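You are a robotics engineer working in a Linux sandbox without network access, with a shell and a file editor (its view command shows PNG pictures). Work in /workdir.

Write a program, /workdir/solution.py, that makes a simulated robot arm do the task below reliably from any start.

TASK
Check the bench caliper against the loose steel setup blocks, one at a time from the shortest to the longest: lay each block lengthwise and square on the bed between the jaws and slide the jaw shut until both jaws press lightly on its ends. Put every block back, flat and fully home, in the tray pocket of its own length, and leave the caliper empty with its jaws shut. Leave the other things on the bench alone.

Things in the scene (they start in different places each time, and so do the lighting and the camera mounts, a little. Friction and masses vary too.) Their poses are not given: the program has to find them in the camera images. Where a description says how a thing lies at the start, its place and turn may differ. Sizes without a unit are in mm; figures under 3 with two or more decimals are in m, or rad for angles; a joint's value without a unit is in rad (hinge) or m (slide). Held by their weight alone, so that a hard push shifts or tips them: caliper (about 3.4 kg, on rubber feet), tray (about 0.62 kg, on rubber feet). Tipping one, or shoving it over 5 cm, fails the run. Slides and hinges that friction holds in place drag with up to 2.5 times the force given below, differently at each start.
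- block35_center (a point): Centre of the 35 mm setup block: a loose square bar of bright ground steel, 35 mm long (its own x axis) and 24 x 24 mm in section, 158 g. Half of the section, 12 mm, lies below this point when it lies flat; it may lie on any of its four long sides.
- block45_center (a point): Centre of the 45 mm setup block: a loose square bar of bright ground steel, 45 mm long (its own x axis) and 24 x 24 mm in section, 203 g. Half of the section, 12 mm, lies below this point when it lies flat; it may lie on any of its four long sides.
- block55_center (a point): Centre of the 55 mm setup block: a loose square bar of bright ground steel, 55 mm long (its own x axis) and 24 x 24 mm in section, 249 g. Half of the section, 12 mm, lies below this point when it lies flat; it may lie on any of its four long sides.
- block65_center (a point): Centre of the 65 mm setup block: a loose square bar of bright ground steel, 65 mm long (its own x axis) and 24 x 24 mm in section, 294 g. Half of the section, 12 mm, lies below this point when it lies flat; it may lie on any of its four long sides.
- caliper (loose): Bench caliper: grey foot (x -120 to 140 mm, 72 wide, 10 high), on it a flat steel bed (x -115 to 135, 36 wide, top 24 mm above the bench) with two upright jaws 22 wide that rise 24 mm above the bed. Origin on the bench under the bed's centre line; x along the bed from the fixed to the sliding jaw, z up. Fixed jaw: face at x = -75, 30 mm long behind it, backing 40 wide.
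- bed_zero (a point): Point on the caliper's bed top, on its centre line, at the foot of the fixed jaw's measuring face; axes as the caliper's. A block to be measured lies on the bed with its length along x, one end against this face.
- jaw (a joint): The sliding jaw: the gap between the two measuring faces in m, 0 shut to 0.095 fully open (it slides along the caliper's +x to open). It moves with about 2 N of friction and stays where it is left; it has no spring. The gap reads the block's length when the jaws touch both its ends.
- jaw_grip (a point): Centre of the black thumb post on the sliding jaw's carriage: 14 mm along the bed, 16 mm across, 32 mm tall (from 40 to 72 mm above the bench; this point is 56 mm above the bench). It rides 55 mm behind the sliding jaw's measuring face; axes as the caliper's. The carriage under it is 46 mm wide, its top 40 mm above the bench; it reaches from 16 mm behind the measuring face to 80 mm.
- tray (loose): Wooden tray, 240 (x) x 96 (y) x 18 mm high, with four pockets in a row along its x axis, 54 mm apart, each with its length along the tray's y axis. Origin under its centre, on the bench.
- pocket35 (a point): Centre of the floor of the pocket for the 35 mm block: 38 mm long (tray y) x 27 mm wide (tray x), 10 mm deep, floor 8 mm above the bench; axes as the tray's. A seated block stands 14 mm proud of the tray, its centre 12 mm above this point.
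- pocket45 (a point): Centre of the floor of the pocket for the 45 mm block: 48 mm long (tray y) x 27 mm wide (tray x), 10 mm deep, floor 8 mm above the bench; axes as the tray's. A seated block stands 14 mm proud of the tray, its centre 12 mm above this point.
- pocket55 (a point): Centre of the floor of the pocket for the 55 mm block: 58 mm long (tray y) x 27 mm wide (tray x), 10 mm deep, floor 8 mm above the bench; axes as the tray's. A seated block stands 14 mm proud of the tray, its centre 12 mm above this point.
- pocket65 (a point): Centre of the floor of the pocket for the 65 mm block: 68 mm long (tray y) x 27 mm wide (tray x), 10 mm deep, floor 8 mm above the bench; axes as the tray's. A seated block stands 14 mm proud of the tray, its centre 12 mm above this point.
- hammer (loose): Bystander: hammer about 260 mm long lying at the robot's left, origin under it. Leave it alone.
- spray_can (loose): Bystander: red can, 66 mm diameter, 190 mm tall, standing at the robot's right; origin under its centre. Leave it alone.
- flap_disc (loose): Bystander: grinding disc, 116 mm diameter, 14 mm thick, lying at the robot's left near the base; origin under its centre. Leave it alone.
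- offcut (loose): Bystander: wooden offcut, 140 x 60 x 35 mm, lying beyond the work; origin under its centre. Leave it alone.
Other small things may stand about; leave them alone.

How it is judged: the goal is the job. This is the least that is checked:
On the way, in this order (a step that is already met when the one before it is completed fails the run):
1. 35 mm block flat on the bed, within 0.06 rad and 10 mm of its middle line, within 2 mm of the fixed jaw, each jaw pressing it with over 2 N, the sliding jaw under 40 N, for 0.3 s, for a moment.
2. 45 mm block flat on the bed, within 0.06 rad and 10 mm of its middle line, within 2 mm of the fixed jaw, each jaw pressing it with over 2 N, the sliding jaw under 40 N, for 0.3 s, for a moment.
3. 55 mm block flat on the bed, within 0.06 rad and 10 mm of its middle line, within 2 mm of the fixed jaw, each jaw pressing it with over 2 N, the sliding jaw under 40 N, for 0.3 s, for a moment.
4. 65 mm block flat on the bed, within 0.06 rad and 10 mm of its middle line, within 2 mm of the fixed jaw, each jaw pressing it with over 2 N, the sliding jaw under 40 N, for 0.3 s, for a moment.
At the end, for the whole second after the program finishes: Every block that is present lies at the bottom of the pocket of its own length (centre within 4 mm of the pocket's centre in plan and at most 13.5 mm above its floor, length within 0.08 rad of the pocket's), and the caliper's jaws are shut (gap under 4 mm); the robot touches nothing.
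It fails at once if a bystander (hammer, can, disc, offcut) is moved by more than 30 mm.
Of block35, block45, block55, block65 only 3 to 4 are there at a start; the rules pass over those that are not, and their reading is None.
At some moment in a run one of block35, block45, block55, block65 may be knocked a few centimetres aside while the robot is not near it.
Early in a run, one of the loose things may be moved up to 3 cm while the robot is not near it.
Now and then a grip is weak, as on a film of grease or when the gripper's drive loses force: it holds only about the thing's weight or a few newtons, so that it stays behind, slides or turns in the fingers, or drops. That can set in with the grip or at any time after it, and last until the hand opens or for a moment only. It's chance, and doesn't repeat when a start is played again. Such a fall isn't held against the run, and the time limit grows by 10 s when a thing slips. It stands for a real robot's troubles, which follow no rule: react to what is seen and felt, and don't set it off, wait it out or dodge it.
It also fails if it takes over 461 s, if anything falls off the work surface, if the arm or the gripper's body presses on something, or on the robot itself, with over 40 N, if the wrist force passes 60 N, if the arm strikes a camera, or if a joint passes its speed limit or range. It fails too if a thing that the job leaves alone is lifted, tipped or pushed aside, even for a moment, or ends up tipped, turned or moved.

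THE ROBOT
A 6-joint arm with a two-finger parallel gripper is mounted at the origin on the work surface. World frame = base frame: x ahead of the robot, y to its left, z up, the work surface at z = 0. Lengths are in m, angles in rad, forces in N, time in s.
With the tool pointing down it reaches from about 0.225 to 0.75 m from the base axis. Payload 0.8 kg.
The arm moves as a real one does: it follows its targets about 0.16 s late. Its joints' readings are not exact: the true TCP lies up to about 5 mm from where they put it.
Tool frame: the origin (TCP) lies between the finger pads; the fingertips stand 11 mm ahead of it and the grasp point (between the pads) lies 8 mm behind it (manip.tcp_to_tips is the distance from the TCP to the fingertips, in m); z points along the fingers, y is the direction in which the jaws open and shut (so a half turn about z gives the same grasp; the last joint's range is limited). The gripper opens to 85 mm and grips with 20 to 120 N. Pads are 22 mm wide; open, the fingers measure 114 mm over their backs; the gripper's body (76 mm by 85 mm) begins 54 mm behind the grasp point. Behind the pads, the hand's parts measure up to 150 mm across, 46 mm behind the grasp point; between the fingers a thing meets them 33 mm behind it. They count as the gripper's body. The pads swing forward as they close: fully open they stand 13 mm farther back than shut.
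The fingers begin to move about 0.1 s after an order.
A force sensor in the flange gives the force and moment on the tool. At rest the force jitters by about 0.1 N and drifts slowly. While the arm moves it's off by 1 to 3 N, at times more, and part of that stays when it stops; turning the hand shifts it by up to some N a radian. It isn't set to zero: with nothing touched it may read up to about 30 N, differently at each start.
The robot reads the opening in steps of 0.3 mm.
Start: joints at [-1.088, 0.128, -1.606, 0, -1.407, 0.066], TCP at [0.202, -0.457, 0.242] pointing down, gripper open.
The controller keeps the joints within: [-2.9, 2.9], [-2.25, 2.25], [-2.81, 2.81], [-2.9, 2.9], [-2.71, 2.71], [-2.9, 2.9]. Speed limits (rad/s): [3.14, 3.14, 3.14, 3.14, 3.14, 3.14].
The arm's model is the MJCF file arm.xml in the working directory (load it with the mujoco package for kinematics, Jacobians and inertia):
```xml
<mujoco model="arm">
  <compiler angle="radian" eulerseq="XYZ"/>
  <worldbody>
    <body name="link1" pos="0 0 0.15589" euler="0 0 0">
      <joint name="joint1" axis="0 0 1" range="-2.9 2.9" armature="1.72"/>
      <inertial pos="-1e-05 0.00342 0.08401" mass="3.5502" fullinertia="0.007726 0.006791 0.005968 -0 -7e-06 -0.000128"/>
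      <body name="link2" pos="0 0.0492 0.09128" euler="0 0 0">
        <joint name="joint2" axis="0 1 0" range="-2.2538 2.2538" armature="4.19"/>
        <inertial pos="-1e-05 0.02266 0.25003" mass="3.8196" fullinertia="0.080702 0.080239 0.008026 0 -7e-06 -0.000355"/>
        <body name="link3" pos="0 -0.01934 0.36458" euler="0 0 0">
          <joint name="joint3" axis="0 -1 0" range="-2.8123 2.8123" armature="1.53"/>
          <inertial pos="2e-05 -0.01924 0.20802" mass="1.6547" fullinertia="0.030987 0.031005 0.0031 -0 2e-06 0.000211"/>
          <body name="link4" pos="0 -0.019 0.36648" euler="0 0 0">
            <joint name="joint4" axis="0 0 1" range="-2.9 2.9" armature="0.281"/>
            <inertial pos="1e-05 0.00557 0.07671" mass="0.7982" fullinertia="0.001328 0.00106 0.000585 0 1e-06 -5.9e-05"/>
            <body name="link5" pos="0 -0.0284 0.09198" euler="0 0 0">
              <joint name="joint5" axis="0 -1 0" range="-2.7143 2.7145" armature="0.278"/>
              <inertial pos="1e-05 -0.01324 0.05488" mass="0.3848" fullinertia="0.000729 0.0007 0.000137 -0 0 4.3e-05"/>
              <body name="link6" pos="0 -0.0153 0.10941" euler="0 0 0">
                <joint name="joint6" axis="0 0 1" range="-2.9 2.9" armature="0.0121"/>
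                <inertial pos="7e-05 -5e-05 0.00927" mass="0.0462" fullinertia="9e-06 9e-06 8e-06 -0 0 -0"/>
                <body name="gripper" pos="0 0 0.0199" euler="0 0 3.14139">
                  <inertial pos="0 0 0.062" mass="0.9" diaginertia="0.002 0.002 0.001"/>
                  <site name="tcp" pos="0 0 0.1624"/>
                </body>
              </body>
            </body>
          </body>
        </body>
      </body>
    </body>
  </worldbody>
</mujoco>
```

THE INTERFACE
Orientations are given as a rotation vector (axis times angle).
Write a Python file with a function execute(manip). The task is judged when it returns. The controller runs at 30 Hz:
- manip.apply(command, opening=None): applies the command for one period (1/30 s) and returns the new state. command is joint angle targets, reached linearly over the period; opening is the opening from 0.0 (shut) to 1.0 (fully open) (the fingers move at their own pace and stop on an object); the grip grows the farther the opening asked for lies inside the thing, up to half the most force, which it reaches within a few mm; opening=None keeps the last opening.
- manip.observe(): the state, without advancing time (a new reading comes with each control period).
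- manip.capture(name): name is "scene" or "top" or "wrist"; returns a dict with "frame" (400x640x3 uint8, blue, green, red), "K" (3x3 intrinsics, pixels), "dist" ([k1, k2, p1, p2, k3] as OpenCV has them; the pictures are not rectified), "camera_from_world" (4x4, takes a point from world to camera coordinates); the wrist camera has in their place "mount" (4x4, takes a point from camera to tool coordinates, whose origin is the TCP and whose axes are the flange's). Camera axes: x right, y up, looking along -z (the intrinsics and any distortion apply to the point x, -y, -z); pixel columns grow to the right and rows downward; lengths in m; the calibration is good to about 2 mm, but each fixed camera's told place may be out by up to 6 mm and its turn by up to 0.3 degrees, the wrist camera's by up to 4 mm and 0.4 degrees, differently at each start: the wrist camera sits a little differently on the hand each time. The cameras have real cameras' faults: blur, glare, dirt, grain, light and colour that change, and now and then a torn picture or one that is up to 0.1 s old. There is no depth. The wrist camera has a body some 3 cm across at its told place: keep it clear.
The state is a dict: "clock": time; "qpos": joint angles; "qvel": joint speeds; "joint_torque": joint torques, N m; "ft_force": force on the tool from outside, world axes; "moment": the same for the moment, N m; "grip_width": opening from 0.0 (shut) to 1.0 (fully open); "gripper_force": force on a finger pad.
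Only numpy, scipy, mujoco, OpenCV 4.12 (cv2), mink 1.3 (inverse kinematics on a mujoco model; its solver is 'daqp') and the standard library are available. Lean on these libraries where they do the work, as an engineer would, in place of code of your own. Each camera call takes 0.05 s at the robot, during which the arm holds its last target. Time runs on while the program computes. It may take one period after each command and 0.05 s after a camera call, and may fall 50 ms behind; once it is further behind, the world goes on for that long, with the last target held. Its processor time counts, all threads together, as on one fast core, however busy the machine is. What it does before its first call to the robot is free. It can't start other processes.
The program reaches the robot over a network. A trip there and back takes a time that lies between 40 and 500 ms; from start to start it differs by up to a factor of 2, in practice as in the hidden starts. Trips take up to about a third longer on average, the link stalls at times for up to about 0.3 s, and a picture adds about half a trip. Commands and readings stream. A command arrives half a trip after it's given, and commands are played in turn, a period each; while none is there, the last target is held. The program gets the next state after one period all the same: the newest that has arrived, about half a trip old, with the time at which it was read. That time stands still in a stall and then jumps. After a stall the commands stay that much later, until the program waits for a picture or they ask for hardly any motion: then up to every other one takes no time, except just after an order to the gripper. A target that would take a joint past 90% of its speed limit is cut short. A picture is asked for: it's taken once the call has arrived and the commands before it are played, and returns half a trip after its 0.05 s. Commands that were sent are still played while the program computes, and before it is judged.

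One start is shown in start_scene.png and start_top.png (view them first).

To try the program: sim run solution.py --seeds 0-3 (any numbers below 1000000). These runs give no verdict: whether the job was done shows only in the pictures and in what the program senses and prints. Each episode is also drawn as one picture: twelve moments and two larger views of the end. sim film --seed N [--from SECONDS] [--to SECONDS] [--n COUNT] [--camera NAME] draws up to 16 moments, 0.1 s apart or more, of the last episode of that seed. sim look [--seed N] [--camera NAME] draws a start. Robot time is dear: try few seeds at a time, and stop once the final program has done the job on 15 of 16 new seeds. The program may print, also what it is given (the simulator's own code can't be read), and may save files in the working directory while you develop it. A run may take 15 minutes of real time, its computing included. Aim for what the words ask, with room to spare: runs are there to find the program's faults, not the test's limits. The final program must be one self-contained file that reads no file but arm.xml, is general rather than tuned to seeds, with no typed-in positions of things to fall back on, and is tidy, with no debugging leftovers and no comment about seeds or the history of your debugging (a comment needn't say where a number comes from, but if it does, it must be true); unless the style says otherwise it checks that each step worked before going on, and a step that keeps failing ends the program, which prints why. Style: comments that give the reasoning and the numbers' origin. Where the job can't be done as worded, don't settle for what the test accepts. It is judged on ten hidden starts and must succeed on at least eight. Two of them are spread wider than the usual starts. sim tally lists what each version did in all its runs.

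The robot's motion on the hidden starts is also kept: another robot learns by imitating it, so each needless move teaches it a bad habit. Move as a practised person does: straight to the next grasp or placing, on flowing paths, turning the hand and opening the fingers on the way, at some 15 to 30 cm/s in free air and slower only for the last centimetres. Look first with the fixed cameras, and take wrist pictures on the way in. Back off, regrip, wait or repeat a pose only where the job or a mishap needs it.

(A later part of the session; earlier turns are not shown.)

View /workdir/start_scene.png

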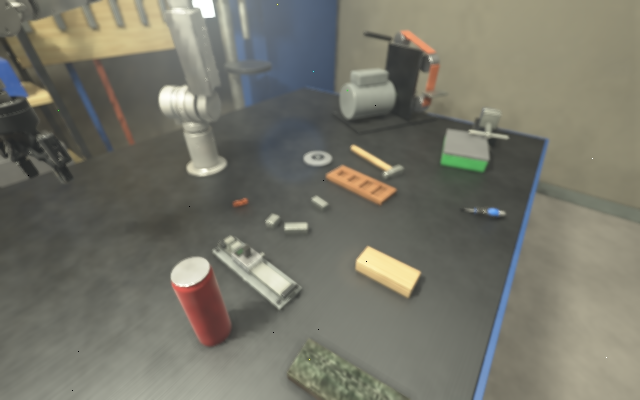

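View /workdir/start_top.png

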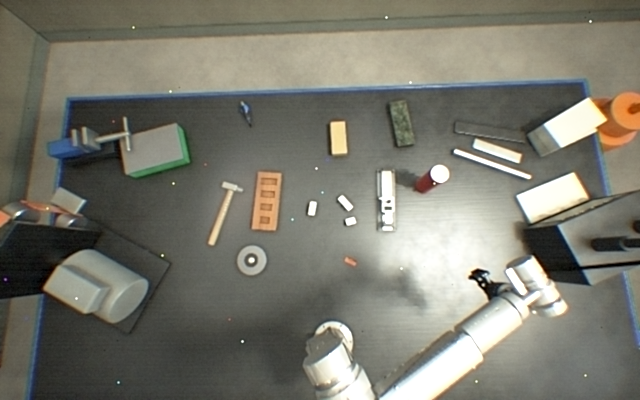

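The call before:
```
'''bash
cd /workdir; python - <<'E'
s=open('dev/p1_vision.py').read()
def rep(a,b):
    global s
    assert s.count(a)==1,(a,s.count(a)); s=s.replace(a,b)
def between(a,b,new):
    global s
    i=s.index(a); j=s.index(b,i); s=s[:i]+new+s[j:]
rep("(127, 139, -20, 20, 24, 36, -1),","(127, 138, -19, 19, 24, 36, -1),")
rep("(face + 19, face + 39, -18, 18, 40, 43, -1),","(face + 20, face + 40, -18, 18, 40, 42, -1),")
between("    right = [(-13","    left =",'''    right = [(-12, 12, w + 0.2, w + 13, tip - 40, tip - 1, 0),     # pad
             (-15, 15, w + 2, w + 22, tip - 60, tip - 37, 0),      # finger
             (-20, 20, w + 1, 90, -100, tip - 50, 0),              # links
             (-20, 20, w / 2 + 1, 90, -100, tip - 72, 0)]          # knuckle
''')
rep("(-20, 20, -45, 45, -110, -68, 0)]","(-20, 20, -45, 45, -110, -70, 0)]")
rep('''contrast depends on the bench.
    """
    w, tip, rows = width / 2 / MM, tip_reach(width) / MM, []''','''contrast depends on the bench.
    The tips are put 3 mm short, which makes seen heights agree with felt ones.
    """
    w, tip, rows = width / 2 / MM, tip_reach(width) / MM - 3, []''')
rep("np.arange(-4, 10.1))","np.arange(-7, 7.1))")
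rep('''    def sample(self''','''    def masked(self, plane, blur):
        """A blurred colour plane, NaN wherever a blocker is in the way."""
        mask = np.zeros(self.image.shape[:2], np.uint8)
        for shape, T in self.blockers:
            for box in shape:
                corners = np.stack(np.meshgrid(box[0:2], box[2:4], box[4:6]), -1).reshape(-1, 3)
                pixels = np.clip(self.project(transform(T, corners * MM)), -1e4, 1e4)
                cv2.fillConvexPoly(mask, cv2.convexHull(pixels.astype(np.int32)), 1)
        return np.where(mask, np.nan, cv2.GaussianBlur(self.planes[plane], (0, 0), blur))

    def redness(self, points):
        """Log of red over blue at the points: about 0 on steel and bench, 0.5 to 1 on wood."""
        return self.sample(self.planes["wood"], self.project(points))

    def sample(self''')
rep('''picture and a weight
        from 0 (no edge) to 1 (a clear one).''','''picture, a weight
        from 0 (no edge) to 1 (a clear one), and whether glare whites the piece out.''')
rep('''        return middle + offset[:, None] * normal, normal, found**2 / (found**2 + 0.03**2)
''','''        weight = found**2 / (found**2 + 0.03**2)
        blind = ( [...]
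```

```text
r0 tray [0.5765 0.2337 0.0873] off [ 0.7984 -0.0193  0.     -0.1309] cal [[0.453, 0.559, -0.22, -0.171], [0.379, 0.588, -0.225, -0.171], [0.313, 0.505, -0.21, -0.241]]
  True [ 0.5687 -0.2241 -0.0005 -0.1883 -0.0066  0.0094  0.0634] [ 0.575   0.23    0.0019  0.1011 -0.0031  0.0026] 0.66 1.53 [35, 45, 55, 65] set()
     [0.02 1.58 0.08 0.  ] [0.6048 0.0282] {0: (44.6, 0.99, 1.0), 1: (46.2, 0.96, 1.0)}
     [0.15 0.08 1.58 0.09] [ 0.5201 -0.0296] {0: (54.8, 0.97, 1.0), 1: (56.3, 0.98, 1.0), 2: (33.8, 0.81, 0.5)}
     [0.   0.   0.02 1.57] [ 0.6758 -0.0304] {0: (64.5, 0.99, 1.0), 1: (66.5, 0.96, 1.0)}
     [1.34 0.07 0.   0.  ] [0.4575 0.0423] {0: (35.3, 0.9, 0.69), 1: (35.9, 0.97, 1.0)}
     [0.14 0.09 0.   0.  ] [0.3673 0.3562] {0: (34.7, 0.46, 0.94), 1: (39.0, 0.65, 1.0)}
     [0.07 0.12 0.05 0.  ] [ 0.6791 -0.0688] {2: (43.9, 0.74, 0.56)}
r1 tray [ 0.4964 -0.3016 -0.0316] off [ 0.77  -0.005  0.     0.   ] cal [[0.4, 0.632, 0.198, 0.179], [0.396, 0.582, 0.397, -0.031], [0.311, 0.552, 0.398, -0.031]]
  True [ 0.6459  0.1909 -0.0009  0.1866 -0.0031 -0.0045  0.0181] [ 0.5098 -0.3122  0.0024 -0.0301 -0.0075 -0.0051] 0.59 1.65 [35, 45, 65] set()
     [1.58 0.6  0.09 0.01] [0.6197 0.0489] {0: (35.1, 0.98, 1.0), 1: (39.6, 0.96, 1.0), 2: (41.6, 0.91, 1.0)}
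     [0.   0.   0.04 1.52] [0.5356 0.0584] {0: (64.2, 0.96, 1.0), 1: (66.8, 0.96, 1.0), 2: (68.4, 0.61, 1.0)}
     [0.01 1.44 0.11 0.  ] [ 0.524  -0.0634] {0: (44.1, 0.99, 1.0), 1: (47.1, 0.93, 1.0)}
     [0.01 0.09 0.17 0.08] [0.7452 0.1588] {2: (54.8, 0.72, 1.0)}
     [0.17 0.04 0.   0.  ] [0.578  0.2171] {2: (30.1, 0.74, 1.0)}
     [0.15 0.04 0.   0.  ] [0.539  0.2087] {2: (30.1, 0.72, 1.0)}
sv_8 tray [0.5522 0.2188 3.0998] off [0.795 0.    0.    0.   ] cal [[0.591, 0.597, -0.24, 0.109], [0.518, 0.579, 0.387, -0.521], [0.383, 0.629, -0.234, 0.179]]
  True [ 0.6048 -0.2379  0.0024  0.1136 -0.002  -0.0033  0.0414] [ 0.5566  0.2023  0.0021  6.235  -0.0039  0.0017] 0.63 1.24 [35, 45, 65] {65}
     [1.69 0.37 0.09 0.01] [0.4778 0.0147] {0: (34.7, 0.99, 1.0), 1: (37.2, 0.97, 1.0), 2: (43.5, 0.8, 1.0)}
     [0.02 1.52 0.28 0.04] [ 0.4477 -0.0662] {0: (44.4, 0.96, 1.0), 1: (47.7, 0.96, 1.0), 2: (52.1, 0.67, 1.0)}
     [0.   0.01 0.1  0.88] [ 0.6786 -0.1107] {1: (66.5, 0.96, 1.0), 2: (68.2, 0.88, 1.0)}
     [0.09 0.03 0.   0.  ] [0.6958 0.2911] {2: (32.8, 0.62, 1.0)}
     [0.   0.01 0.04 0.08] [0.4306 0.3824] {2: (67.6, 0.61, 1.0)}
     [0.04 0.03 0.   0.  ] [0.4913 0.0024] {2: (37.5, 0.55, 1.0)}
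sv_9 tray [ 0.5829 -0.2064  0.1484] off [0.8011 0.0298 0.     0.2618] cal [[0.35, 0.568, 0.295, 0.109], [0.297, 0.593, 0.298, 0.109], [0.281, 0.589, -0.292, 0.179]]
  False [ 0.5687  0.2928 -0.0003  0.1261  0.0001 -0.0087  0.0851] [ 0.596  -0.2086  0.0039  0.1714 -0.0006 -0.0145] 0.55 1.34 [35, 65] {65, 35}
     [1.01 0.45 0.16 0.04] [0.4614 0.0612] {0: (34.5, 0.95, 1.0), 1: (42.2, 0.76, 1.0), 2: (50.3, 0.73, 0.89)}
     [0.99 0.19 0.12 0.27] [0.595  0.0062] {0: (32.3, 0.98, 0.75), 1: (61.9, 0.75, 1.0), 2: (35.1, 0.79, 0.62)}
     [0.  0.  0.  0.8] [0.5201 0.1252] {0: (64.0, 0.89, 1.0), 1: (71.9, 0.72, 0.96)}
     [0.37 0.   0.   0.  ] [0.5439 0.1147] {0: (55.8, 0.31, 1.0), 1: (31.0, 0.91, 0.75)}
     [0.   0.36 0.2  0.  ] [ 0.3054 -0.0759] {1: (48.9, 0.88, 1.0)}
     [0.26 0.14 0.03 0.  ] [0.6204 0.3484] {2: (33.7, 0.83, 0.81)}
sv_10 tray [0.4978 0.1626 3.2624] off [ 0.8184 -0.081   0.     -0.2618] cal [[0.439, 0.554, -0.305, -0.171], [0.352, 0.598, -0.313, -0.171], [0.298, 0.5, -0.303, -0.101]]
  True [ 0.5732 -0.3098  0.0036 -0.1359 -0.006   0.0041  0.063 ] [ 0.5013  0.1784  0.002   6.4244 -0.0104  0.0058] 0.57 1.51 [35, 45, 65] {35}
     [0.18 1.57 0.1  0.  ] [ 0.541  -0.1418] {0: (44.6, 0.92, 1.0), 1: (46.0, 0.99, 1.0), 2: (34.2, 0.81, 0.5)}
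     [0.04 0.16 0.22 1.47] [0.4311 0.0093] {0: (64.1, 0.91, 1.0), 1: (66.0, 0.98, 1.0), 2: (51.6, 0.84, 0.6)}
     [0.78 0.26 0.02 0.  ] [ 0.6715 -0.0856] {1: (36.9, 0.95, 1.0), 2: (37.9, 0.77, 0.81)}
     [0.   0.01 0.08 0.15] [0.4236 0.0341] {1: (64.5, 0.6, 0.92)}
     [0.03 0.   0.   0.  ] [0.4255 0.0866] {0: (35.2, 0.52, 1.0)}
     [0.   0.   0.   0.03] [0.3413 0.3483] {1: (69.5, 0.53, 1.0)}
sv_11 tray [ 0.5348  0.1736 -0.145 ] off [ 0.757  -0.0183  0.      0.2618] cal [[0.299, 0.695, -0.015, 0.249], [0.299, 0.797, 0.012, 0.319], [0.295, 0.435, -0.259, -0.171]]
  True [ 0.4467 -0.2573  0.0034 -0.1905 -0.0013 -0.0031  0.0783] [ 0.5472  0.1719 -0.0003 -0.1445 -0.0051  0.0016] 0.56 1.07 [35, 45, 55, 65] set()
     [0.   0.06 1.42 0.54] [0.5848 0.055 ] {0: (54.7, 0.97, 1.0), 1: (60.1, 0.81, 1.0), 2: (60.9, 0.94, 1.0)}
     [0.1  1.38 0.44 0.04] [ 0.5651 -0.1189] {0: (44.8, 0.99, 1.0), 1: (51.9, 0.68, 1.0), 2: (48.1, 0.94, 1.0)}
     [0.   0.01 0.08 1.28] [ 0.5096 -0.0217] {0: (64.2, 0.97, 1.0), 1: (70.4, 0.71, 0.67), 2: (68.3, 0.89, 1.0)}
     [1.23 0.19 0.03 0.  ] [ 0.4379 -0.0749] {0: (34.7, 0.97, 1.0), 2: (37.0, 0.88, 1.0)}
     [0.01 0.11 0.24 0.08] [0.4924 0.0069] {1: (54.2, 0.87, 0.35)}
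     [0.2  0.04 0.   0.  ] [0.3423 0.3315] {0: (34.8, 0.45, 1.0), 1: (36.7, 0.83, 0.38)}
sv_12 tray [ 0.6354 -0.077  -0.1293] off [0.7308 0.1113 0.     0.1309] cal [[0.452, 0.591, 0.231, -0.171], [0.357, 0.615, 0.227, -0.171], [0.351, 0.67, 0.099, 0.179]]
  True [ 0.5982  0.2263  0.003  -0.1279 -0.0088  0.0009  0.0233] [ 0.6404 -0.0823  0.002  -0.1564  0.0009 -0.0004] 0.58 1.67 [35, 45, 55, 65] {65, 55}
     [1.58 0.5  0.11 0.01] [0.5147 0.1266] {0: (34.3, 0.98, 1.0), 1: (38.3, 0.91, 1.0), 2: (42.3, 0.93, 1.0)}
     [0.02 1.55 0.51 0.19] [0.4741 0.0617] {0: (44.6, 0.97, 1.0), 1: (48.1, 0.94, 1.0), 2: (55.9, 0.92, 1.0)}
     [0.09 0.64 0.16 0.79] [0.5783 0.0657] {0: (44.0, 0.82, 1.0), 1: (67.6, 0.92, 1.0), 2: (66.2, 0.87, 1.0)}
     [0.01 0.08 0.71 0.22] [0.7017 0.03  ] {1: (57.3, 0.94, 1.0), 2: (55.7, 0.72, 1.0)}
     [0.   0.   0.06 0.22] [0.5254 0.189 ] {0: (69.1, 0.36, 1.0), 2: (70.1, 0.83, 0.96)}
     [0.   0.03 0.11 0.16] [0.5577 0.1866] {0: (62.9, 0.33, 1.0), 2: (63.9, 0.7, 0.96)}
```

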